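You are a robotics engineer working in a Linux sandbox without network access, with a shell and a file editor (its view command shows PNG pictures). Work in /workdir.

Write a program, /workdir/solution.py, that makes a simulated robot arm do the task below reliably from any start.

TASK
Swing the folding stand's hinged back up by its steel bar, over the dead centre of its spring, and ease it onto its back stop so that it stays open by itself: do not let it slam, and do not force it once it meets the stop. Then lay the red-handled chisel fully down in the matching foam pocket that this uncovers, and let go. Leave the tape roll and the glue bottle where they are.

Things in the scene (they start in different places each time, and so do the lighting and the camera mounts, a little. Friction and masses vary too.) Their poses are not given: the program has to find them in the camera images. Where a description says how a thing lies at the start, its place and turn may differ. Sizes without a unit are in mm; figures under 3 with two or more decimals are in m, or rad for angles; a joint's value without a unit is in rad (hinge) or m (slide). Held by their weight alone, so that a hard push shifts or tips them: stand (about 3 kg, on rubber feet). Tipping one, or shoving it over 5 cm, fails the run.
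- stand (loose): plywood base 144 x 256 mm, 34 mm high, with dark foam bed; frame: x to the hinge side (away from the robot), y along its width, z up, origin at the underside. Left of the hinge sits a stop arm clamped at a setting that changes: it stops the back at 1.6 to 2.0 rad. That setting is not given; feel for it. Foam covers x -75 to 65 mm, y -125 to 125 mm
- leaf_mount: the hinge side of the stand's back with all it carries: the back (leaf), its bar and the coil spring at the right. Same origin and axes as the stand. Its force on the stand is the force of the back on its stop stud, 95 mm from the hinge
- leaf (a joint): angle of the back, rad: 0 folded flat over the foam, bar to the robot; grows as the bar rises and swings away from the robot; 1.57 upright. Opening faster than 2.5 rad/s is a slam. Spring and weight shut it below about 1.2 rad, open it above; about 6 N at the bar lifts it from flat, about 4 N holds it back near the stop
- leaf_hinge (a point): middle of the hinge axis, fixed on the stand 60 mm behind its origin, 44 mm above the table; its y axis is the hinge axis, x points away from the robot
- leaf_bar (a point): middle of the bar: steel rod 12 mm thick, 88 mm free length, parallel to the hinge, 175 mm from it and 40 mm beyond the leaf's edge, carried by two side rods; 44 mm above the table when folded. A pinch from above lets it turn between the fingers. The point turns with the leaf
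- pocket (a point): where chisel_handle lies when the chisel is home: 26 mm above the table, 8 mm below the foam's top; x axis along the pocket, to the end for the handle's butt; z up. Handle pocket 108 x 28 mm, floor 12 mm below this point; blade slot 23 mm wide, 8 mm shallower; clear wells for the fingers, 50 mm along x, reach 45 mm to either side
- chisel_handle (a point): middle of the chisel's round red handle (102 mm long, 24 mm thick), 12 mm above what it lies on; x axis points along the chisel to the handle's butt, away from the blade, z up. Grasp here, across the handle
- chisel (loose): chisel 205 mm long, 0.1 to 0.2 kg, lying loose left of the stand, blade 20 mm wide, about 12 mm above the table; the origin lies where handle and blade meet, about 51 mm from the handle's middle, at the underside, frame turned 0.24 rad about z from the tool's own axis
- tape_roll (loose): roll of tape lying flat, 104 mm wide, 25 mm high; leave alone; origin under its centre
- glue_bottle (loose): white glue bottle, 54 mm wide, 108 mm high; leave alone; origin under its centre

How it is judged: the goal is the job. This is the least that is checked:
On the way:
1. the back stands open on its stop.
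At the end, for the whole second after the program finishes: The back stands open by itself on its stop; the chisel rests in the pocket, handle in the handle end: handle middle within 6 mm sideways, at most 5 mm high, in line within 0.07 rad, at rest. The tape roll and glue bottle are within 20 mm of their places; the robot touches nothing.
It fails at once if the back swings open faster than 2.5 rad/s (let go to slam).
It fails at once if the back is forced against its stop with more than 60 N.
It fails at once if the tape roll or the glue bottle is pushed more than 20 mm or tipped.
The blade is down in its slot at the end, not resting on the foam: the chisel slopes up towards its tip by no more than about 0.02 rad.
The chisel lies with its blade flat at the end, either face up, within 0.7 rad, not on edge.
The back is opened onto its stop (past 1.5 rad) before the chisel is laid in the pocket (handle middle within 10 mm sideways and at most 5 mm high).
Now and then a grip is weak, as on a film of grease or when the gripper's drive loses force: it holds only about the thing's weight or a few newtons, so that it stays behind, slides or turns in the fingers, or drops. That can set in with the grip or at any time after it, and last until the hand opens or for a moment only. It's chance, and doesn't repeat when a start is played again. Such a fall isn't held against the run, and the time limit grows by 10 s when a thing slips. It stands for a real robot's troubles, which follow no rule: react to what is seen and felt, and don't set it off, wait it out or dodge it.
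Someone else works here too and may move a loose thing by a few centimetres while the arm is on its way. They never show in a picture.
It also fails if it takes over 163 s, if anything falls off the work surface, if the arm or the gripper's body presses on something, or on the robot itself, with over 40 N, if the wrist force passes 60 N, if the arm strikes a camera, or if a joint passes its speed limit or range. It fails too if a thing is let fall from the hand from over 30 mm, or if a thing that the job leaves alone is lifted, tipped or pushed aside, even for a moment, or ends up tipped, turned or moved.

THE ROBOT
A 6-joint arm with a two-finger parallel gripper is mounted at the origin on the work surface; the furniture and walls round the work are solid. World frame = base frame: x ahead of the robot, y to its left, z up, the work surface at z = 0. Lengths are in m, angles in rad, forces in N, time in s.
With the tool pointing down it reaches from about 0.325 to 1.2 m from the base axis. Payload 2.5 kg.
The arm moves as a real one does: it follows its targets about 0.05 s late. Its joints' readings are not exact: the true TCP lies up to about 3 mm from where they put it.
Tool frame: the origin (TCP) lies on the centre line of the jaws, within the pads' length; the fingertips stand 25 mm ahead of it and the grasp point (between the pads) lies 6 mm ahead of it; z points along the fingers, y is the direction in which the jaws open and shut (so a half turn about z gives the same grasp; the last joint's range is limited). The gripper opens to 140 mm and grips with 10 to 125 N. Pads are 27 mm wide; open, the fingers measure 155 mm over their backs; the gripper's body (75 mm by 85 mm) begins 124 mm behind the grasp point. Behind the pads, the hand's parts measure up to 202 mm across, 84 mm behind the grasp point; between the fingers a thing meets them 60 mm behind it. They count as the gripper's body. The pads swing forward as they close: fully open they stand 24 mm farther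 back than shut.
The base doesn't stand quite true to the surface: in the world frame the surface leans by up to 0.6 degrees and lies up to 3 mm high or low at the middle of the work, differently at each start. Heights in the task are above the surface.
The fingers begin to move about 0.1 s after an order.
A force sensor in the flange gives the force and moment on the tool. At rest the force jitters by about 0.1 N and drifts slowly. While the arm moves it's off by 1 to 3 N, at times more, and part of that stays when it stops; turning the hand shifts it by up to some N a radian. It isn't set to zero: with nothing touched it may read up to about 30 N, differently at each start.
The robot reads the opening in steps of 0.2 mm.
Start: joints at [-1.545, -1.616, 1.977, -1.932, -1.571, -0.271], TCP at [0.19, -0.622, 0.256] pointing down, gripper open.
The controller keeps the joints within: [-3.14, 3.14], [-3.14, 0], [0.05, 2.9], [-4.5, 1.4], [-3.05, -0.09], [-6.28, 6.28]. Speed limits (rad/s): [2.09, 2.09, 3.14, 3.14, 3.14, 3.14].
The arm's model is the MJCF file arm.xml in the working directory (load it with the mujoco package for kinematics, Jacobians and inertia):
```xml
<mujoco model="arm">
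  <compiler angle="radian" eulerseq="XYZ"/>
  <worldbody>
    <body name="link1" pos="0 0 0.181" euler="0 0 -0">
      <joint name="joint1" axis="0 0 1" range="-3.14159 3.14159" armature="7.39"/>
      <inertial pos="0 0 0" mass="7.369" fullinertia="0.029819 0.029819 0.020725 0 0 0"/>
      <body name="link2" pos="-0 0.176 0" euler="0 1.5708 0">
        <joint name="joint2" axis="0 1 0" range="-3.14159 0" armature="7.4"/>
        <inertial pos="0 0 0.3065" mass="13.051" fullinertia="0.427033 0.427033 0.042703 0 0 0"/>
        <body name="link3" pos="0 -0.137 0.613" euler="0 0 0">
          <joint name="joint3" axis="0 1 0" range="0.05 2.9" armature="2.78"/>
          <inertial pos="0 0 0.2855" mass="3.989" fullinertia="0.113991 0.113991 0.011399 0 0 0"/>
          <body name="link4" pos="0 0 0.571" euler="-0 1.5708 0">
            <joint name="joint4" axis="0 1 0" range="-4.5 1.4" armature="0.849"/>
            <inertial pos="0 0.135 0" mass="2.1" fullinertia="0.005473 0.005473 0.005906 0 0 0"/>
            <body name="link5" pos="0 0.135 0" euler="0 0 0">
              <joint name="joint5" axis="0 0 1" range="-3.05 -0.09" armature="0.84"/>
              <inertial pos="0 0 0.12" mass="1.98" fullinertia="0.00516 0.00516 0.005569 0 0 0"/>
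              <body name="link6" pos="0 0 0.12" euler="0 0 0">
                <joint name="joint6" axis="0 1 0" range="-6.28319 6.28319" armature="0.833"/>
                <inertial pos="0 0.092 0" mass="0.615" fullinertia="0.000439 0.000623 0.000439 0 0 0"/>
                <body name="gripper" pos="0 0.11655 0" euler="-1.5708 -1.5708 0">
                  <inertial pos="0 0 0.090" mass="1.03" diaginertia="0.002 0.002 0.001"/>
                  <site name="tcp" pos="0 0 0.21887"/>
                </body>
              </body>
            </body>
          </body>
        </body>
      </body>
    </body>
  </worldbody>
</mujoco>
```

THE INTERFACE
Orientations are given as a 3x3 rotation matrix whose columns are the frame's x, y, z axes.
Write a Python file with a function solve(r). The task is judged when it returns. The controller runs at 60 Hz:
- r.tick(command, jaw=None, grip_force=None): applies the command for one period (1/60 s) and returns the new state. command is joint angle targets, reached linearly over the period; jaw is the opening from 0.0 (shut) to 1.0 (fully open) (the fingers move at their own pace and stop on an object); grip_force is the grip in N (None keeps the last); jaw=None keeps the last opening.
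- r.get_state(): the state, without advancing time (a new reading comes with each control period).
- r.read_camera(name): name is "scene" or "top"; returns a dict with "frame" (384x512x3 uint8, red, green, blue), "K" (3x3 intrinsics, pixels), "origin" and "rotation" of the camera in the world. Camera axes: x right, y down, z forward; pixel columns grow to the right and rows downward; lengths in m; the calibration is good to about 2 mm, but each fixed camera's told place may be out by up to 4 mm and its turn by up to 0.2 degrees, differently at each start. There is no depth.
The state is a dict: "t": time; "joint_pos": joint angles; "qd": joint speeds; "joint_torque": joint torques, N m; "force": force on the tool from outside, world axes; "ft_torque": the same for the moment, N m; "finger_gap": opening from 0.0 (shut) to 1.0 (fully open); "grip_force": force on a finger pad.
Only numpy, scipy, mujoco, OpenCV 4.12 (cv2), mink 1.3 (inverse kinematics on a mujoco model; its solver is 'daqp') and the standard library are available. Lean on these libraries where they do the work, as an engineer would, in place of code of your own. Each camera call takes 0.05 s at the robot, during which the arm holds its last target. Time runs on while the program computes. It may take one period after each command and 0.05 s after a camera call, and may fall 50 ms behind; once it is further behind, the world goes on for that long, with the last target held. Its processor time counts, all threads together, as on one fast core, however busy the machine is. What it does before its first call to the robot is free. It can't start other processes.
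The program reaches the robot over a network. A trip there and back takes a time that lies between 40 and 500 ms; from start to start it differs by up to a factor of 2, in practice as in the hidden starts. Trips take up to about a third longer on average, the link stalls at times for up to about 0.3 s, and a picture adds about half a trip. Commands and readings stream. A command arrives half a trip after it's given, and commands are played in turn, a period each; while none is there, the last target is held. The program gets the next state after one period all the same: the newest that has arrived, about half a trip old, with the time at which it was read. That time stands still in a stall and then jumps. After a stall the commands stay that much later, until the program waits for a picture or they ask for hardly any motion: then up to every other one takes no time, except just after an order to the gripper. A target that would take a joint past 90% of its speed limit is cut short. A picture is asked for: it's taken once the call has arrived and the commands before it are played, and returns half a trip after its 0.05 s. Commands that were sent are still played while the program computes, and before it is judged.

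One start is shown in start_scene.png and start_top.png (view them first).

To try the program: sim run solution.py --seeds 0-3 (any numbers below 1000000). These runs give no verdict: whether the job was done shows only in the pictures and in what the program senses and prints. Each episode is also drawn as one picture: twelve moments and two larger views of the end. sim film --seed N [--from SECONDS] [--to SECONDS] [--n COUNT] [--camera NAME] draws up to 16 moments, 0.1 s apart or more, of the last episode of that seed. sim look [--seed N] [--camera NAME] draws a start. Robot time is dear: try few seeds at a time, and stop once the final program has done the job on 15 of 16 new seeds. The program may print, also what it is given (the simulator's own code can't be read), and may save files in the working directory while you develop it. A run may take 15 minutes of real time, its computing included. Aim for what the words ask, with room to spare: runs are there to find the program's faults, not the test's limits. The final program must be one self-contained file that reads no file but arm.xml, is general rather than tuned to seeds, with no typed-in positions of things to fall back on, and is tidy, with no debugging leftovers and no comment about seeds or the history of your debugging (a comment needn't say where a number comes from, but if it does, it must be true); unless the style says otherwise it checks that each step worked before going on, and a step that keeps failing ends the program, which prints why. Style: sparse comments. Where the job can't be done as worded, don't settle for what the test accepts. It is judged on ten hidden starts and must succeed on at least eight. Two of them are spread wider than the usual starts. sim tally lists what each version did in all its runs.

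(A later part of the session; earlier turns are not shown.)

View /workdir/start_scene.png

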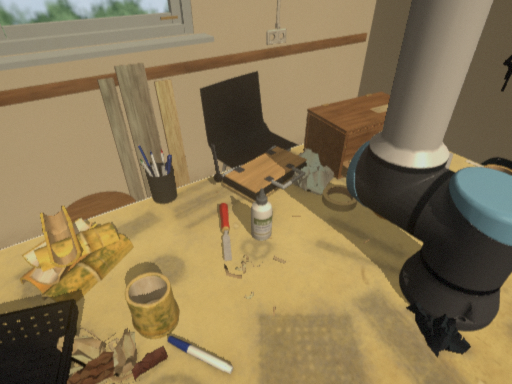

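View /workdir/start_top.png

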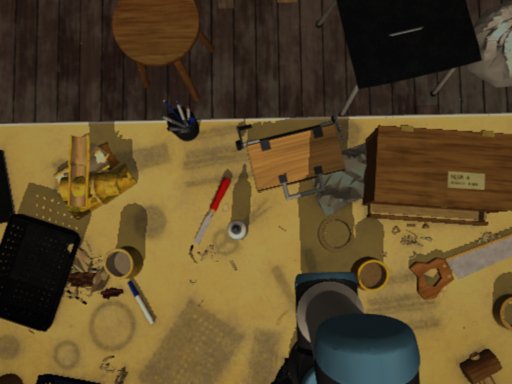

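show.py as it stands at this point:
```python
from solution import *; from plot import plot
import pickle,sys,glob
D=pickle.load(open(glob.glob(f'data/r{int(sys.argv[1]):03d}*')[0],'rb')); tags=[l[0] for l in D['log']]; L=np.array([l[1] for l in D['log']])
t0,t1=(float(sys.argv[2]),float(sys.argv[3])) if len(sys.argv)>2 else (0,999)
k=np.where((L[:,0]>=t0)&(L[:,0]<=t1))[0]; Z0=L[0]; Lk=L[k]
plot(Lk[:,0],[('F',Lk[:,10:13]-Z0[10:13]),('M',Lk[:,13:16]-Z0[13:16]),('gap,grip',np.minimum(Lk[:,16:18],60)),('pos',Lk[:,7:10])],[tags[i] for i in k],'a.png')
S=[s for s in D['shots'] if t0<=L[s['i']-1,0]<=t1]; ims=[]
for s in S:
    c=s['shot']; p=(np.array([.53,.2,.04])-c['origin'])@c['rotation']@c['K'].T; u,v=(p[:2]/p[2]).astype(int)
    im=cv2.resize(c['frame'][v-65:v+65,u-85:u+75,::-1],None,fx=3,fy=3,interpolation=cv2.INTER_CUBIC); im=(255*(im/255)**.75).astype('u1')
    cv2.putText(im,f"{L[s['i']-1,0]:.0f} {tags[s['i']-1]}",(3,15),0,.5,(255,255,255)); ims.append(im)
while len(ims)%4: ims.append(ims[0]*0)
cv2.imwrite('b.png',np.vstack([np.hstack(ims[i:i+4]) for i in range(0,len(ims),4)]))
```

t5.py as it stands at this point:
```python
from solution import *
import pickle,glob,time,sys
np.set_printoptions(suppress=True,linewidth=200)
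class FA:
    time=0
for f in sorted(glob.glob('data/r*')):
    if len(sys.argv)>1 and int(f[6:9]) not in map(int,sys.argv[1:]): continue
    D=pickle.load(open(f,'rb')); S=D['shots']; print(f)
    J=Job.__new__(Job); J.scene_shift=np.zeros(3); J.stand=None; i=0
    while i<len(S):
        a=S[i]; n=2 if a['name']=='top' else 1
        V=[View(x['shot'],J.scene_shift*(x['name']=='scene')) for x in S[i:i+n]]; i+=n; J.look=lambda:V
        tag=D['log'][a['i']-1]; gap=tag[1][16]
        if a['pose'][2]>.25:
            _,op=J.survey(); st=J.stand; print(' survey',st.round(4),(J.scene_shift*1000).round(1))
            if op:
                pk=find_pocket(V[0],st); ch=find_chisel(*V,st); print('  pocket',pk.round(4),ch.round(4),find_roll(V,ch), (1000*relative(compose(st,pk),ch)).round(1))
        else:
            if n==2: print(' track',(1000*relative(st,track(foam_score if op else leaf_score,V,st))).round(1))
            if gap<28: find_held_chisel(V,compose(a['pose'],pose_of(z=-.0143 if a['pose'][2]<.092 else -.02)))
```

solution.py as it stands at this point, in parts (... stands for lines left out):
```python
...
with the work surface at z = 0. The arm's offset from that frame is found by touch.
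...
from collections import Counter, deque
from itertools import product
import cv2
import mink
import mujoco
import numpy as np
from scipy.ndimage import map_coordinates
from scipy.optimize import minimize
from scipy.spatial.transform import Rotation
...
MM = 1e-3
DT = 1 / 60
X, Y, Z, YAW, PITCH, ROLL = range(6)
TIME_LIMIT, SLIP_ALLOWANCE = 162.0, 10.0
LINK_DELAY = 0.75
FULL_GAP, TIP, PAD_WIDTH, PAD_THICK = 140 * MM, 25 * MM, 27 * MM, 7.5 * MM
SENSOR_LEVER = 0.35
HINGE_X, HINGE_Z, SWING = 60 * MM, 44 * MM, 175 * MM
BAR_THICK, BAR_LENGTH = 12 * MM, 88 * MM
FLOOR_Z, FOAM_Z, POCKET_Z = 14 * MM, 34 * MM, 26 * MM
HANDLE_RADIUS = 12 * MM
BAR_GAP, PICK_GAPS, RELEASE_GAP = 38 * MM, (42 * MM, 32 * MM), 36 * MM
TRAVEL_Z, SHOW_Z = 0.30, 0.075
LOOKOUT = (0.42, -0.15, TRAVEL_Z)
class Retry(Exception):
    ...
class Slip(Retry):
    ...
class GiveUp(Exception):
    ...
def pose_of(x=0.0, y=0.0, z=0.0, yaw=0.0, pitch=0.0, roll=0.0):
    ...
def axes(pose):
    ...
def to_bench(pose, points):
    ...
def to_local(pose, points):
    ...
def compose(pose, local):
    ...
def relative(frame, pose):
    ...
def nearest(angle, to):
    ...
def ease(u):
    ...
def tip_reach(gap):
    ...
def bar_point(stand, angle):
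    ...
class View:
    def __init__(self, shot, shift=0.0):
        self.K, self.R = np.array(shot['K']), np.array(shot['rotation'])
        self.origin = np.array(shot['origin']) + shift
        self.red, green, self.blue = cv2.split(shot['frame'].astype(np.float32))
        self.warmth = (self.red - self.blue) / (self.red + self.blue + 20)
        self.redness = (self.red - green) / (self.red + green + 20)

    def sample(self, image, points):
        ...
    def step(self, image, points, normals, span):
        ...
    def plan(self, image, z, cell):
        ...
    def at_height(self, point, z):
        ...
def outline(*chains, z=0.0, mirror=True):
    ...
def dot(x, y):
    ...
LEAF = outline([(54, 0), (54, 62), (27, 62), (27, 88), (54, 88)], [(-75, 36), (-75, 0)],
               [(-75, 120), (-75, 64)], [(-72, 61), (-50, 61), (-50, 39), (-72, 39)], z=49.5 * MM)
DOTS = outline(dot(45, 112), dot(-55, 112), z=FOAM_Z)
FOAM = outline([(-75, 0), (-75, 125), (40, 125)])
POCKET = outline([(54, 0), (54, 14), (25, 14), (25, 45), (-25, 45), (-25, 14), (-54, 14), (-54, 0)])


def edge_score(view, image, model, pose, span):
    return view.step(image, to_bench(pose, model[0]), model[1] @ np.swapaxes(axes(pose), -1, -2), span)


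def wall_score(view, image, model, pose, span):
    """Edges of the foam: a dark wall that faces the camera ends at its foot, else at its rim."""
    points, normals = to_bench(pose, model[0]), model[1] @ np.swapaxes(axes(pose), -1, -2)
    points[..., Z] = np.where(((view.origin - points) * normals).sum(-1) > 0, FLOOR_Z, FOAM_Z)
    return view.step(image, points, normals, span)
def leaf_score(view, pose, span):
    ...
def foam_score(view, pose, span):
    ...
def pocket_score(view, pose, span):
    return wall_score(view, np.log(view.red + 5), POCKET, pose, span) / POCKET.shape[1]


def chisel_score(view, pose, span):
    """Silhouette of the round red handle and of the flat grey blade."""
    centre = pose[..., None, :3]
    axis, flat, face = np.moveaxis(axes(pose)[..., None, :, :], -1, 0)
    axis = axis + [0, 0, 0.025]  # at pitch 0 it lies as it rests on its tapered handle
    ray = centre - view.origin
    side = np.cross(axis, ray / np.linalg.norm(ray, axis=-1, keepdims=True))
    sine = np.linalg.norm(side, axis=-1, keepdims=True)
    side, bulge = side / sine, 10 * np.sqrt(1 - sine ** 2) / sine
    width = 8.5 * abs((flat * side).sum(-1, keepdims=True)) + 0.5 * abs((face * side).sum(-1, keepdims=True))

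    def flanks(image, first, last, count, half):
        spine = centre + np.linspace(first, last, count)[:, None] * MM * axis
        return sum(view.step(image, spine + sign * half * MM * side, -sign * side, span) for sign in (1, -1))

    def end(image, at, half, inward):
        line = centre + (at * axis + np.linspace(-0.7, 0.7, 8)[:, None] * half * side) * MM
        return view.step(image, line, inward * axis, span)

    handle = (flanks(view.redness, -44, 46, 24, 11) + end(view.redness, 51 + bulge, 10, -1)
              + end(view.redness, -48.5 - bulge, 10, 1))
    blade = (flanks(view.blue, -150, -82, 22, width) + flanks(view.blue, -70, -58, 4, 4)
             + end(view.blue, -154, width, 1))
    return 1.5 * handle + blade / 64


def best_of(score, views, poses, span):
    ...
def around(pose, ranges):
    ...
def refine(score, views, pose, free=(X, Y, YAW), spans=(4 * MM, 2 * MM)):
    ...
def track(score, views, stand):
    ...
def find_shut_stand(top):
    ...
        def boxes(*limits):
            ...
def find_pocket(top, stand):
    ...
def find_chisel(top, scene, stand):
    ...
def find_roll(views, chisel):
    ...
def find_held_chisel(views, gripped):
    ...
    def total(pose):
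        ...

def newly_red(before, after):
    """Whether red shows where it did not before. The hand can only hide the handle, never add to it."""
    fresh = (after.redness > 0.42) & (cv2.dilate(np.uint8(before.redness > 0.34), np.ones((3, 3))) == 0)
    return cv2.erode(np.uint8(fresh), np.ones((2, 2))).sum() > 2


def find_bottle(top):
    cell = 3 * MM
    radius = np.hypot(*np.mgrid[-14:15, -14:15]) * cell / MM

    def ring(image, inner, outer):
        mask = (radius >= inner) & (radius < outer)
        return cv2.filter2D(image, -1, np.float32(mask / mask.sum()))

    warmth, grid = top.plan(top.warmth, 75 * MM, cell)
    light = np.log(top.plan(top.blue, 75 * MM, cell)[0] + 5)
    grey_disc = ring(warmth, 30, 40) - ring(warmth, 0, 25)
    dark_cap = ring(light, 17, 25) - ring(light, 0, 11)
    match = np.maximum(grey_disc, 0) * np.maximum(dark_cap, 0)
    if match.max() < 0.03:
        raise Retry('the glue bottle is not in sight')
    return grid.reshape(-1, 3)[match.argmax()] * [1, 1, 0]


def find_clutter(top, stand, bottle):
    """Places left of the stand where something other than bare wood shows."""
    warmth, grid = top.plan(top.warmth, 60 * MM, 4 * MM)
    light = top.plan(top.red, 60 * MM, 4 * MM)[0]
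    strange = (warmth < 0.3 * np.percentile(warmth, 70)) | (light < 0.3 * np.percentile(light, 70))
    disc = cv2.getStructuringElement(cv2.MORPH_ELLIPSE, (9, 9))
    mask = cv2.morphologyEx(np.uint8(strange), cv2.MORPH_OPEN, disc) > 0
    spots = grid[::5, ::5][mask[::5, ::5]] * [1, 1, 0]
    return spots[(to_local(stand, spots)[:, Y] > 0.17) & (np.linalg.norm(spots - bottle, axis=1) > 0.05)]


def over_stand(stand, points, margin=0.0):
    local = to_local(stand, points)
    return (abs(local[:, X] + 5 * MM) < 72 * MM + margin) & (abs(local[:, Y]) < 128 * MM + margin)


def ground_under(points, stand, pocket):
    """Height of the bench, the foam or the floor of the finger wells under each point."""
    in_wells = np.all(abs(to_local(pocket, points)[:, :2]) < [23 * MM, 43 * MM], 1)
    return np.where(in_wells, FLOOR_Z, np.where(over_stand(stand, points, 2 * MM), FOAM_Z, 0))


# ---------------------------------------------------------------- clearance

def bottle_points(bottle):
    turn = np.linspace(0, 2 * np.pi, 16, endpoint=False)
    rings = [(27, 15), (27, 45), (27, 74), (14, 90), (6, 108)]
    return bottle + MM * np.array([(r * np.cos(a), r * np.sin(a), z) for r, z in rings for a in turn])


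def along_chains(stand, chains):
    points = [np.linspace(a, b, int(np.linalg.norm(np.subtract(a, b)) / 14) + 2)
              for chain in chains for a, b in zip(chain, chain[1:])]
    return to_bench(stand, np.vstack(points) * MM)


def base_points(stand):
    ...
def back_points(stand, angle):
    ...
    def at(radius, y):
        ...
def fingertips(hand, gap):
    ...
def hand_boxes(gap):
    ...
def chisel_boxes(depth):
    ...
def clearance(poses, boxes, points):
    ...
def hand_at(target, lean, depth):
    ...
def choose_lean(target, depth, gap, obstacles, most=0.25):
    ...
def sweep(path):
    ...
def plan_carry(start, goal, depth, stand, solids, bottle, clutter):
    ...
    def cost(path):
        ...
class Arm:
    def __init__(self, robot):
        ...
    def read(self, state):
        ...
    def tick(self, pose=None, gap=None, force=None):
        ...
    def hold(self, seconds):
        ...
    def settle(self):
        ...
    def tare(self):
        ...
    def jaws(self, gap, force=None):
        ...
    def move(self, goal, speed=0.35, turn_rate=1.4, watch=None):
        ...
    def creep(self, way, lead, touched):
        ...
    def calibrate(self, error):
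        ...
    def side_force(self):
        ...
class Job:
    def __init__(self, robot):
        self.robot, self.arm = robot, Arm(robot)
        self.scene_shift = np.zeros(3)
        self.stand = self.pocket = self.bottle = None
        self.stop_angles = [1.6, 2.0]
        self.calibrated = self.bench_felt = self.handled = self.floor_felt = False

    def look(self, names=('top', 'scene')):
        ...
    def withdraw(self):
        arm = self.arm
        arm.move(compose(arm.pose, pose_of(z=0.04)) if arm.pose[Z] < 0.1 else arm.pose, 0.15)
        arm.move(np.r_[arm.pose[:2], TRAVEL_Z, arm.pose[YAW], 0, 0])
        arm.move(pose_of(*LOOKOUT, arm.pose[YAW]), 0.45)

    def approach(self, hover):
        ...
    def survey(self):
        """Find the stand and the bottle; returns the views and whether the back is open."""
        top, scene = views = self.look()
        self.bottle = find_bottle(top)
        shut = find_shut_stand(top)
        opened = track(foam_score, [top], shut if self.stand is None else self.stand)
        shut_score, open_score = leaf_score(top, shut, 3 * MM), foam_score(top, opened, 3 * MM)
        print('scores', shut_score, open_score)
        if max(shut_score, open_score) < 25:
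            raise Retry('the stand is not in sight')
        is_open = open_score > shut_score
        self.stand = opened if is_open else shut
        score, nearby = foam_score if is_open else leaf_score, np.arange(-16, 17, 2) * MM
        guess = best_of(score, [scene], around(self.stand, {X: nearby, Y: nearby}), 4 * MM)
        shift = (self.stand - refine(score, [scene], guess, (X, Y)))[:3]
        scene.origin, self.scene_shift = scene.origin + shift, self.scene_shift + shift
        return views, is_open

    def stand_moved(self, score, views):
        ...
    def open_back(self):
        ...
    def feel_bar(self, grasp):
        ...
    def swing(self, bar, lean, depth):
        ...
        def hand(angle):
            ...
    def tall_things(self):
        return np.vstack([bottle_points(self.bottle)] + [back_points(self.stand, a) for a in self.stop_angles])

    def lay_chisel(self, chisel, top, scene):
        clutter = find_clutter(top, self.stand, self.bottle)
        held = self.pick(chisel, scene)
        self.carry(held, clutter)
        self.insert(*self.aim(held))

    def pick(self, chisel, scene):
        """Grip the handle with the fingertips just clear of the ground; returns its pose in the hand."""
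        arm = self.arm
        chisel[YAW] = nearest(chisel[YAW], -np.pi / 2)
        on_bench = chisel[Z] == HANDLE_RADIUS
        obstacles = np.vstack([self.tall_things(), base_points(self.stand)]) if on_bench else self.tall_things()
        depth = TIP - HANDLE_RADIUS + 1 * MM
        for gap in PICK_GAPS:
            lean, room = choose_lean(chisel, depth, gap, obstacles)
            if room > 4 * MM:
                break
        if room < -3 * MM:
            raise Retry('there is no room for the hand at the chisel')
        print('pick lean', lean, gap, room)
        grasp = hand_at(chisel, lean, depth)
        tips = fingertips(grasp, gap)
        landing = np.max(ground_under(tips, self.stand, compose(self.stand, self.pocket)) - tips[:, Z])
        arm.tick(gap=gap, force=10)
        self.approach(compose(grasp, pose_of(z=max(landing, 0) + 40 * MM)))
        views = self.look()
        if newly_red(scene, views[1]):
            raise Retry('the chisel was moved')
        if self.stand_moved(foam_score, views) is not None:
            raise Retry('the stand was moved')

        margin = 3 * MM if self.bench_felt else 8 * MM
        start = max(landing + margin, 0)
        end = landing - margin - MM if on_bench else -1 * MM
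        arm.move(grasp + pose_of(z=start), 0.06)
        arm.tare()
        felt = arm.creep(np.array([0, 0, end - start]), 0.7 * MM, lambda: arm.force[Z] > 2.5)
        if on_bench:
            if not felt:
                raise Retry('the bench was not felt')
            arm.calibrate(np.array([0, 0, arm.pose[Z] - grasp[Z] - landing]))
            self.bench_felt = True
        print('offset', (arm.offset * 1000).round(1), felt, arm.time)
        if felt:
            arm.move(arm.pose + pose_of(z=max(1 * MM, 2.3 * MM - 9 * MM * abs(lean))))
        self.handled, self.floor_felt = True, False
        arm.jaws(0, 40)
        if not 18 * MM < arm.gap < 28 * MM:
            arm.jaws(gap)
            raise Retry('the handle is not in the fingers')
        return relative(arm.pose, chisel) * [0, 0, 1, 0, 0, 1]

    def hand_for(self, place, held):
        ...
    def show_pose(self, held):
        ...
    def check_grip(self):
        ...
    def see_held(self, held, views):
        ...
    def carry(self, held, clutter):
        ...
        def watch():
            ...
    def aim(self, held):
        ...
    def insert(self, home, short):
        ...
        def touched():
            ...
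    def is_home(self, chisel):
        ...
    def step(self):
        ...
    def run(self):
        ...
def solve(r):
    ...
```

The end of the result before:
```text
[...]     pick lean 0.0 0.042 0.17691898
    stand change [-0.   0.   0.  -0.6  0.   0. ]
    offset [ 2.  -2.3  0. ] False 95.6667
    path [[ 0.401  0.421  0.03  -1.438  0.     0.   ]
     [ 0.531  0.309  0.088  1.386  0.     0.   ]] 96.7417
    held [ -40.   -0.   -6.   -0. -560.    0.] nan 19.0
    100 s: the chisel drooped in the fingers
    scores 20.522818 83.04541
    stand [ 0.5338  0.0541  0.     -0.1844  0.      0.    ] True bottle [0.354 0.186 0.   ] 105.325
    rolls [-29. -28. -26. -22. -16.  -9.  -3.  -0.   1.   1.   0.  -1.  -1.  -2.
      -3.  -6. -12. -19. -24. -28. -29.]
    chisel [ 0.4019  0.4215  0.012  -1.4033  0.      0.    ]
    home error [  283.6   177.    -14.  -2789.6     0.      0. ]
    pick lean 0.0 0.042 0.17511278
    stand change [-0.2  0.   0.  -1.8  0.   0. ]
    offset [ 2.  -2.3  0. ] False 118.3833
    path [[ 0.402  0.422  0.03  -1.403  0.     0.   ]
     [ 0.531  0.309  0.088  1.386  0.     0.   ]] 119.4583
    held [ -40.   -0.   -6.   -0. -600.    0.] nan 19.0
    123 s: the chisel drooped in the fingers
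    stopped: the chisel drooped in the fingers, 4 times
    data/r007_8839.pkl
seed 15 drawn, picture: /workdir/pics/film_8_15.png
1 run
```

```bash
cd /workdir; python show.py 5; cat > t7.py <<'E'
from solution import *
import pickle,glob
out=[]
for f in sorted(glob.glob('data/r*'))[:3]:
    S=pickle.load(open(f,'rb'))['shots']; top,sc=S[0]['shot'],S[1]['shot']; row=[]
    def warp(c,P):
        p=(P-c['origin'])@c['rotation']@c['K'].T; p=(p[...,:2]/p[...,2:]).astype('f'); im=cv2.remap(c['frame'],p[...,0],p[...,1],cv2.INTER_CUBIC); return (255*(im[...,::-1]/255)**.6).astype('u1').copy()
    g=np.arange(.12,-.12,-.0004); A,B=np.meshgrid(g,g,indexing='ij'); c0=np.array([.665,.40,0])
    for z in (0,.1):
        im=warp(top,c0+np.stack([A,B,0*A+z],-1)); row.append(im)
    d=c0-sc['origin']; d[2]=0; d/=np.linalg.norm(d); l=np.array([-d[1],d[0],0])
    row.append(warp(sc,c0+B[...,None]*l+(A[...,None]+.08)*[0,0,1]))
    for im in row:
        for k in range(0,600,50): cv2.line(im,(k,0),(k,600),(255,255,0) if k!=300 else (0,0,255)); cv2.line(im,(0,k),(600,k),(255,255,0) if k!=300 else (0,0,255))
    out.append(np.hstack(row))
cv2.imwrite('a.png',np.vstack(out))
E
python t7.py
```

View /workdir/b.png

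View /workdir/a.png

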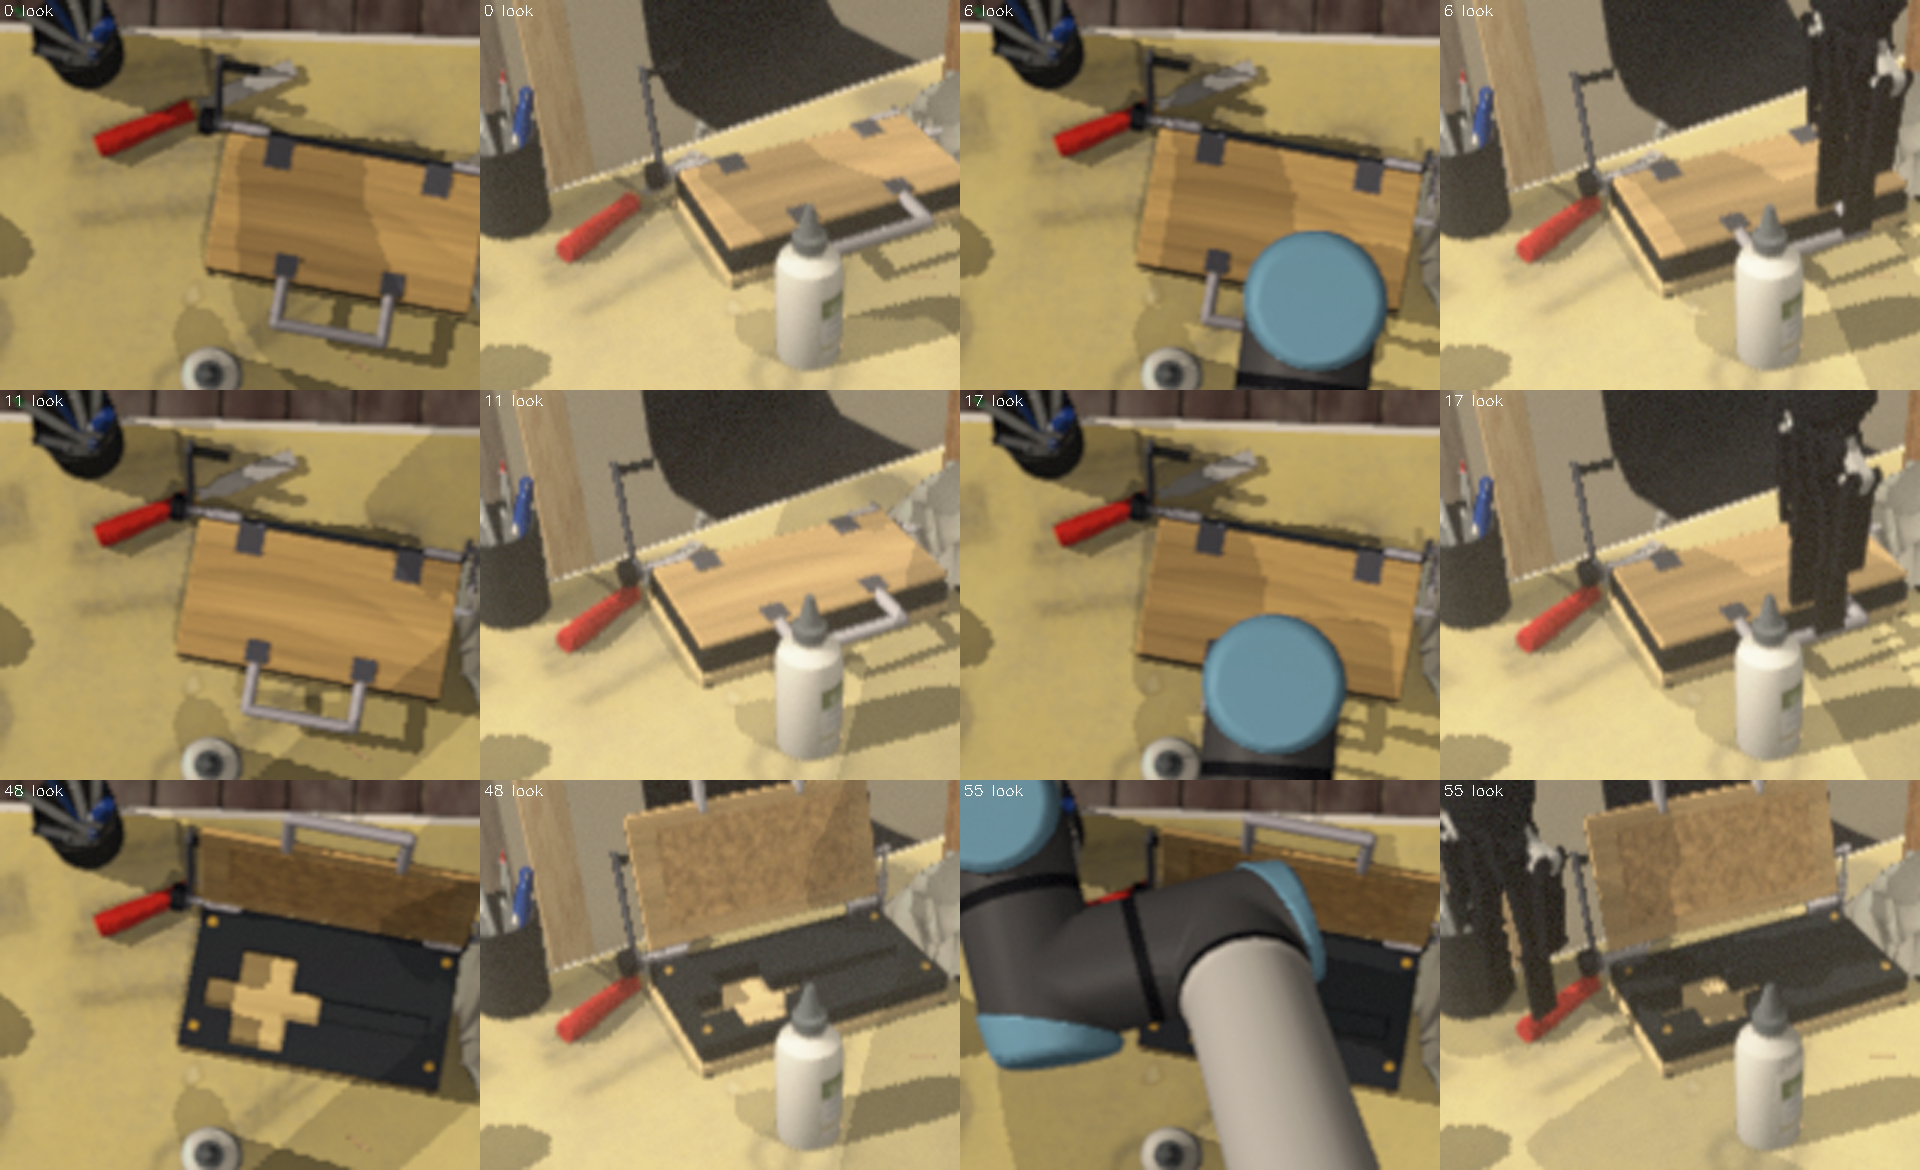

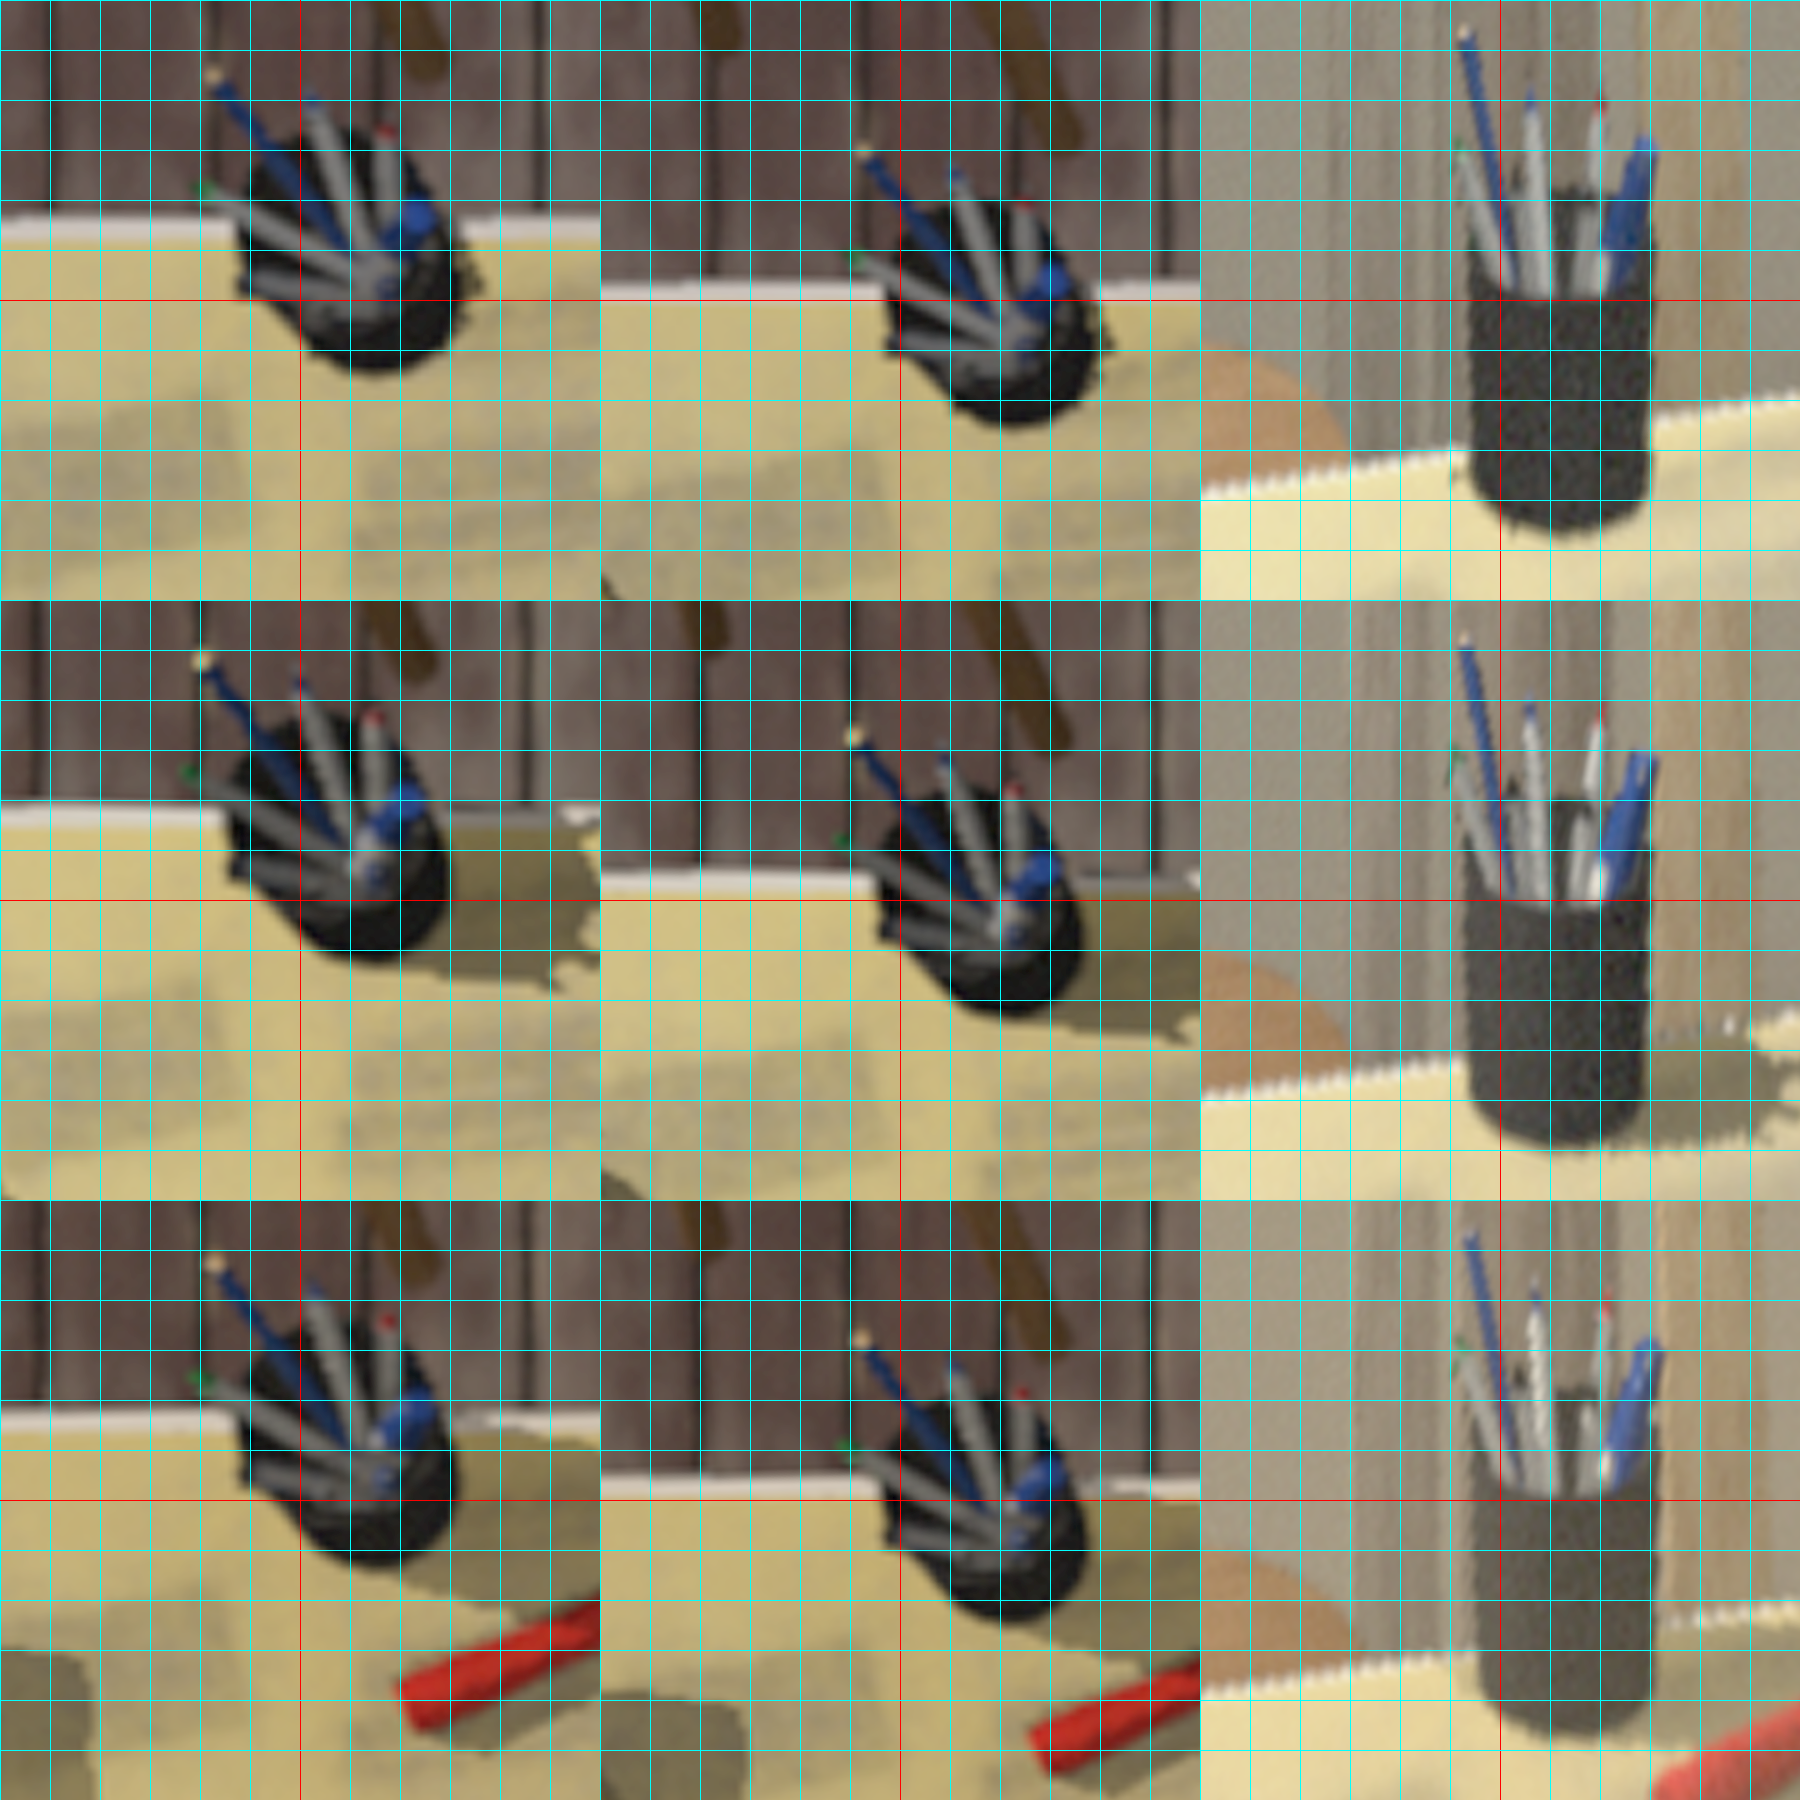

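```bash
cd /workdir; python - <<'E'
s=open('solution.py').read()
def rep(a,b):
    global s
    assert s.count(a)==1,(a,s.count(a)); s=s.replace(a,b)
def between(a,b,new):
    global s
    i=s.index(a); j=s.index(b,i) if b else len(s); s=s[:i]+new+s[j:]
rep("    sine = np.linalg.norm(side, axis=-1, keepdims=True)\n","    sine = np.clip(np.linalg.norm(side, axis=-1, keepdims=True), 0.4, 1)\n")
rep("on_bench = chisel[Z] == HANDLE_RADIUS","on_bench = np.isclose(chisel[Z], HANDLE_RADIUS)")
rep("def find_bottle(top):","def find_bottle(top, last):")
rep('''    if match.max() < 0.03:
''','''    if last is not None:
        match *= np.linalg.norm(grid[..., :2] - last[:2], axis=-1) < 0.08
    if match.max() < 0.02:
''')
rep("self.bottle = find_bottle(top)","self.bottle = find_bottle(top, self.bottle)")
between("def find_clutter","def over_stand",'''def find_pen_pot(views, stand):
    """The dark pot at the stand's left, by the near half of its foot; None if there is none."""
    def score(view, pose, span):
        return edge_score(view, view.light, POT_FOOT, pose, span) / POT_FOOT.shape[1]

    poses = around(pose_of(*stand[:2]), {X: np.arange(-0.2, 0.3, 0.006), Y: np.arange(0.13, 0.45, 0.006)})
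    pot = poses[np.argmax(np.minimum(*(score(view, poses, 7 * MM) for view in views)))]
    pot = refine(score, views, pot, (X, Y), [4 * MM])
    print('pot', pot.round(3), [score(view, pot, 7 * MM) for view in views])
    return pot[:3] if min(score(view, pot, 7 * MM) for view in views) > 0.45 else None


def find_clutter(top, stand, chisel):
    """Places beside and before the stand where the bench is too busy with edges to be bare."""
    light, grid = top.plan(top.light, 50 * MM, 4 * MM)
    edges = cv2.morphologyEx(light, cv2.MORPH_GRADIENT, np.ones((3, 3))) > 0.25
    busy = cv2.blur(np.float32(edges), (13, 13)) > 0.55
    spots = grid[::5, ::5][cv2.dilate(np.uint8(busy), np.ones((5, 5)))[::5, ::5] > 0] * [1, 1, 0]
    own = np.all(abs(to_local(chisel, spots)[:, :2] + [0.05, 0]) < [0.14, 0.045], 1)
    return spots[~own & (to_local(stand, spots)[:, Y] > 0.2)]


''')
rep("        self.warmth = (","        self.light = np.log(self.red + 5)\n        self.warmth = (")
rep("np.log(view.red + 5), POCKET","view.light, POCKET")
rep("\n\n\ndef edge_score","\nPOT_FOOT = outline([(36 * np.cos(a), 36 * np.sin(a)) for a in np.linspace(4.4, np.pi, 6)])\n\n\ndef edge_score")
between("def bottle_points","def along_chains",'''def rings(foot, profile):
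    turn = np.linspace(0, 2 * np.pi, 18, endpoint=False)
    return foot + MM * np.array([(r * np.cos(a), r * np.sin(a), z) for r, z in profile for a in turn])


def bottle_points(foot):
    return rings(foot, [(27, 15), (27, 45), (27, 74), (14, 90), (6, 108)])


def pot_points(foot):
    return np.empty((0, 3)) if foot is None else rings(foot, [(37, 15), (38, 45), (39, 75), (40, 102), (43, 135), (40, 170)])


''')
rep("np.vstack([bottle_points(self.bottle)] + [back","np.vstack([bottle_points(self.bottle), pot_points(self.pot)]\n                         + [back")
rep("self.stand = self.pocket = self.bottle = None","self.stand = self.pocket = self.bottle = self.pot = None")
rep("find_clutter(top, self.stand, self.bottle)","find_clutter(top, self.stand, chisel)")
rep("        return views, is_open\n","        if self.pot is None:\n            self.pot = find_pen_pot(views, self.stand)\n        return views, is_open\n")
rep("pose_of(z=0.04)) if arm.pose[Z] < 0.1 else arm.pose, 0.15)","pose_of(z=0.1)) if arm.pose[Z] < 0.15 else arm.pose, 0.2)")
open('solution.py','w').write(s)
E
sed -i 's/J.stand=None;/J.stand=J.pot=J.bottle=None;/' t5.py; python t5.py 2>&1 | grep -v -e '^scores' -e track
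cat > t8.py <<'E'
from solution import *
import pickle,glob
out=[]
for f in sorted(glob.glob('data/r*'))[:6]:
    S=pickle.load(open(f,'rb'))['shots']; i=[k for k,s in enumerate(S) if s['pose'][2]>.29 and s['name']=='top'][-1]
    top,sc=View(S[i]['shot']),View(S[i+1]['shot'],S[i+1]['shift']); st=S[i]['stand']; ch=find_chisel(top,sc,st)
    im=np.stack([top.plan(S[i]['shot']['frame'][...,k].astype('f'),.05,.0015)[0] for k in (2,1,0)],-1).astype('u1')[::-1,::-1].copy()
    px=lambda p:(int((.75-p[1])/.0015),int((.9-p[0])/.0015))
    for p in find_clutter(top,st,ch): cv2.circle(im,px(p),2,(255,0,255),-1)
    for v in np.arange(-.2,.9,.1): cv2.putText(im,f'{v:.1f}',px((.88,v)),0,.4,(255,255,255)); cv2.putText(im,f'{v:.1f}',px((v,.75)),0,.4,(255,255,255))
    out.append(im)
while len(out)%3: out.append(im*0)
cv2.imwrite('a.png',np.vstack([np.hstack(out[k:k+3]) for k in range(0,len(out),3)]))
E
python t8.py
```

View /workdir/a.png

```text
data/r003_9553.pkl
pot [0.672 0.37  0.    0.    0.    0.   ] [np.float32(2.2938144), np.float32(1.1507818)]
 survey [0.5591 0.0881 0.     0.063  0.     0.    ] [ 2.5 -5.1  0. ]
 survey [0.5465 0.1089 0.     0.0632 0.     0.    ] [ 3.  -5.5  0. ]
 survey [0.5476 0.1094 0.     0.0591 0.     0.    ] [-1.6 -4.5  0. ]
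rolls [-67. -62. -52. -36. -20.  -9.  -3.  -0.   0.  -0.   0.  -0.  -2.  -7. -17. -31. -48. -61. -66. -68. -69.]
  pocket [-0.0198  0.0529  0.026   1.5708  0.      0.    ] [0.3848 0.3718 0.012  2.6439 0.     0.    ] 0.0 [ 218.6  127.1  -14.  1014.1    0.     0. ]
held [-0.6 -0.   0.2  0.  -1.7 -0. ] 195.0 194.0
data/r004_5366.pkl
pot [0.676 0.374 0.    0.    0.    0.   ] [np.float32(2.3159127), np.float32(0.7043879)]
 survey [ 0.5858  0.0793  0.     -0.1606  0.      0.    ] [14.2 -8.6  0. ]
 survey [ 0.6024  0.0704  0.     -0.1611  0.      0.    ] [14.6 -8.7  0. ]
 survey [ 0.6029  0.0707  0.     -0.1621  0.      0.    ] [ 9.9 -6.6  0. ]
rolls [-36. -40. -45. -47. -45. -40. -31. -22. -13.  -5.   0.  -0.  -4.  -9. -15. -22. -30. -37. -39. -38. -35.]
  pocket [-0.02    0.052   0.026   1.5708  0.      0.    ] [0.3846 0.2427 0.012  4.1472 0.     0.    ] 0.0 [  82.4  223.2  -14.  2738.6    0.     0. ]
held [ 0.5 -0.   1.3 -0.  -6.3  0. ] 67.0 66.0
data/r005_1164.pkl
pot [0.675 0.371 0.    0.    0.    0.   ] [np.float32(2.125917), np.float32(0.9884691)]
 survey [ 0.5183  0.1142  0.     -0.1512  0.      0.    ] [ 4.8 -0.5  0. ]
 survey [ 0.5216  0.1411  0.     -0.1523  0.      0.    ] [ 4.3 -0.9  0. ]
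 survey [ 0.522   0.1414  0.     -0.1503  0.      0.    ] [0.1 0.5 0. ]
rolls [ -1.  -2.  -2.  -3.  -3.  -2.  -2.  -2.  -1.  -0.   0.  -0.  -1.  -3.  -6. -10.  -8.  -6.  -3.  -1.  -1.]
  pocket [-0.02    0.0527  0.026   1.5708  0.      0.    ] [0.5998 0.3114 0.012  2.0216 0.     0.    ] 0.0 [127.  -71.5 -14.  601.1   0.    0. ]
data/r006_5584.pkl
pot [0.666 0.371 0.    0.    0.    0.   ] [np.float32(2.0891092), np.float32(1.1050932)]
 survey [0.4966 0.2141 0.     0.0183 0.     0.    ] [ 4.1 -4.6  0. ]
 survey [0.496  0.2144 0.     0.0152 0.     0.    ] [ 0.3 -3.2  0. ]
rolls [-52. -49. -42. -35. -27. -18. -10.  -5.  -2.  -0.   0.  -0.  -2.  -5. -11. -20. -31. -41. -47. -50. -51.]
  pocket [-0.0204  0.0526  0.026   1.5708  0.      0.    ] [0.4001 0.3904 0.012  2.8941 0.     0.    ] 0.0 [ 124.9   72.8  -14.  1308.1    0.     0. ]
held [  -6.1   -0.    24.3   -0.  -154.    -0. ] 107.0 82.0
 survey [0.496  0.2144 0.     0.015  0.     0.    ] [ 0.3 -3.1  0. ]
rolls [-57. -53. -46. -37. -26. -15.  -7.  -2.  -0.   0.   0.  -1.  -2.  -7. -16. -28. -41. -51. -56. -58. -58.]
  pocket [-0.0203  0.0525  0.026   1.5708  0.      0.    ] [0.3979 0.4303 0.012  2.8432 0.     0.    ] 0.0 [ 164.8   74.5  -14.  1257.4    0.     0. ]
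held [  89.4    0.   120.7   -0.  -209.7    0. ] 109.0 54.0
 survey [0.496  0.2144 0.     0.0153 0.     0.    ] [ 0.5 -3.2  0. ]
rolls [-57. -53. -47. -38. -28. -17.  -9.  -3.  -1.  -0.   0.  -1.  -3.  -7. -14. -25. -38. -49. -55. -57. -58.]
  pocket [-0.0204  0.0526  0.026   1.5708  0.      0.    ] [0.3973 0.4306 0.012  2.8943 0.     0.    ] 0.0 [ 165.2   75.   -14.  1308.2    0.     0. ]
held [-51.7   0.  -13.9   0.  -12.6  -0. ] 106.0 60.0
held [-30.4  -0.    1.9  -0.   23.4  -0. ] 105.0 28.0
held [-31.5  -0.    0.9   0.   23.3   0. ] 161.0 91.0
 survey [0.4959 0.2144 0.     0.0154 0.     0.    ] [ 0.4 -3.2  0. ]
rolls [-32. -36. -35. -32. -29. -21. -16. -12.  -8.  -4.   0.   2.  -0.  -7. -21. -34. -30. -27. -25. -25. -28.]
  pocket [-0.0199  0.0525  0.026   1.5708  0.      0.    ] [0.4771 0.2657 0.0287 1.5825 0.0127 0.    ] 0.0 [-0.9 -1.9  2.7 -3.7 12.7  0. ]
 survey [0.496  0.2144 0.     0.0152 0.     0.    ] [ 0.3 -3.1  0. ]
rolls [-34. -38. -37. -34. -30. -22. -16. -12.  -8.  -4.   0.   2.   1.  -7. -21. -35. -31. -28. -26. -26. -29.]
  pocket [-0.02    0.0525  0.026   1.5708  0.      0.    ] [0.4771 0.2651 0.0278 1.5821 0.0221 0.    ] 0.0 [-1.6 -1.9  1.8 -3.9 22.1  0. ]
held [ -0.9  -0.    4.   -0.  148.9   0. ] 83.0 -2.0
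data/r007_8839.pkl
pot [0.67  0.377 0.    0.    0.    0.   ] [np.float32(1.3947238), np.float32(0.7588088)]
 survey [ 0.534   0.0538  0.     -0.1806  0.      0.    ] [11.2 -1.6  0. ]
 survey [ 0.5339  0.0541  0.     -0.1844  0.      0.    ] [6.5 1.9 0. ]
rolls [-29. -28. -26. -22. -15.  -9.  -4.  -1.   0.   0.   0.  -0.  -1.  -2.  -3.  -6. -12. -18. -24. -28. -29.]
  pocket [-0.0201  0.0534  0.026   1.5708  0.      0.    ] [0.4006 0.4242 0.012  4.8516 0.     0.    ] 0.0 [  286.    178.7   -14.  -2818.      0.      0. ]
held [-41.8  -0.   -1.3  -0.   25.9   0. ] 32.0 25.0
 survey [ 0.5338  0.0541  0.     -0.185   0.      0.    ] [6.7 1.7 0. ]
rolls [-29. -28. -26. -21. -14.  -7.  -2.   1.   2.   1.   0.  -0.  -1.  -1.  -3.  -6. -12. -19. -25. -29. -30.]
  pocket [-0.02    0.0535  0.026   1.5708  0.      0.    ] [0.4008 0.4216 0.012  4.8009 0.     0.    ] 0.0 [  283.3   178.3   -14.  -2868.      0.      0. ]
held [  8.8   0.    9.1   0.  126.9   0. ] 37.0 16.0
 survey [ 0.5338  0.0541  0.     -0.1852  0.      0.    ] [6.7 1.6 0. ]
rolls [-28. -27. -25. -19. -12.  -5.  -0.   1.   2.   1.   0.  -1.  -1.  -2.  -3.  -6. -11. -18. -24. -28. -28.]
  pocket [-0.02    0.0533  0.026   1.5708  0.      0.    ] [0.4013 0.4213 0.012  4.8452 0.     0.    ] 0.0 [  283.2   177.8   -14.  -2823.6     0.      0. ]
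held [-40.9   0.    6.7   0.   -9.4   0. ] 36.0 15.0
 survey [ 0.5338  0.0541  0.     -0.1844  0.      0.    ] [6.7 1.8 0. ]
rolls [-29. -28. -26. -22. -16.  -9.  -3.  -0.   1.   1.   0.  -1.  -1.  -2.  -3.  -6. -12. -19. -24. -28. -29.]
  pocket [-0.02    0.0534  0.026   1.5708  0.      0.    ] [ 0.4019  0.4215  0.012  -1.4033  0.      0.    ] 0.0 [  283.6   177.    -14.  -2789.6     0.      0. ]
held [-40.7   0.    1.7   0.   48.3   0. ] 37.0 14.0
```

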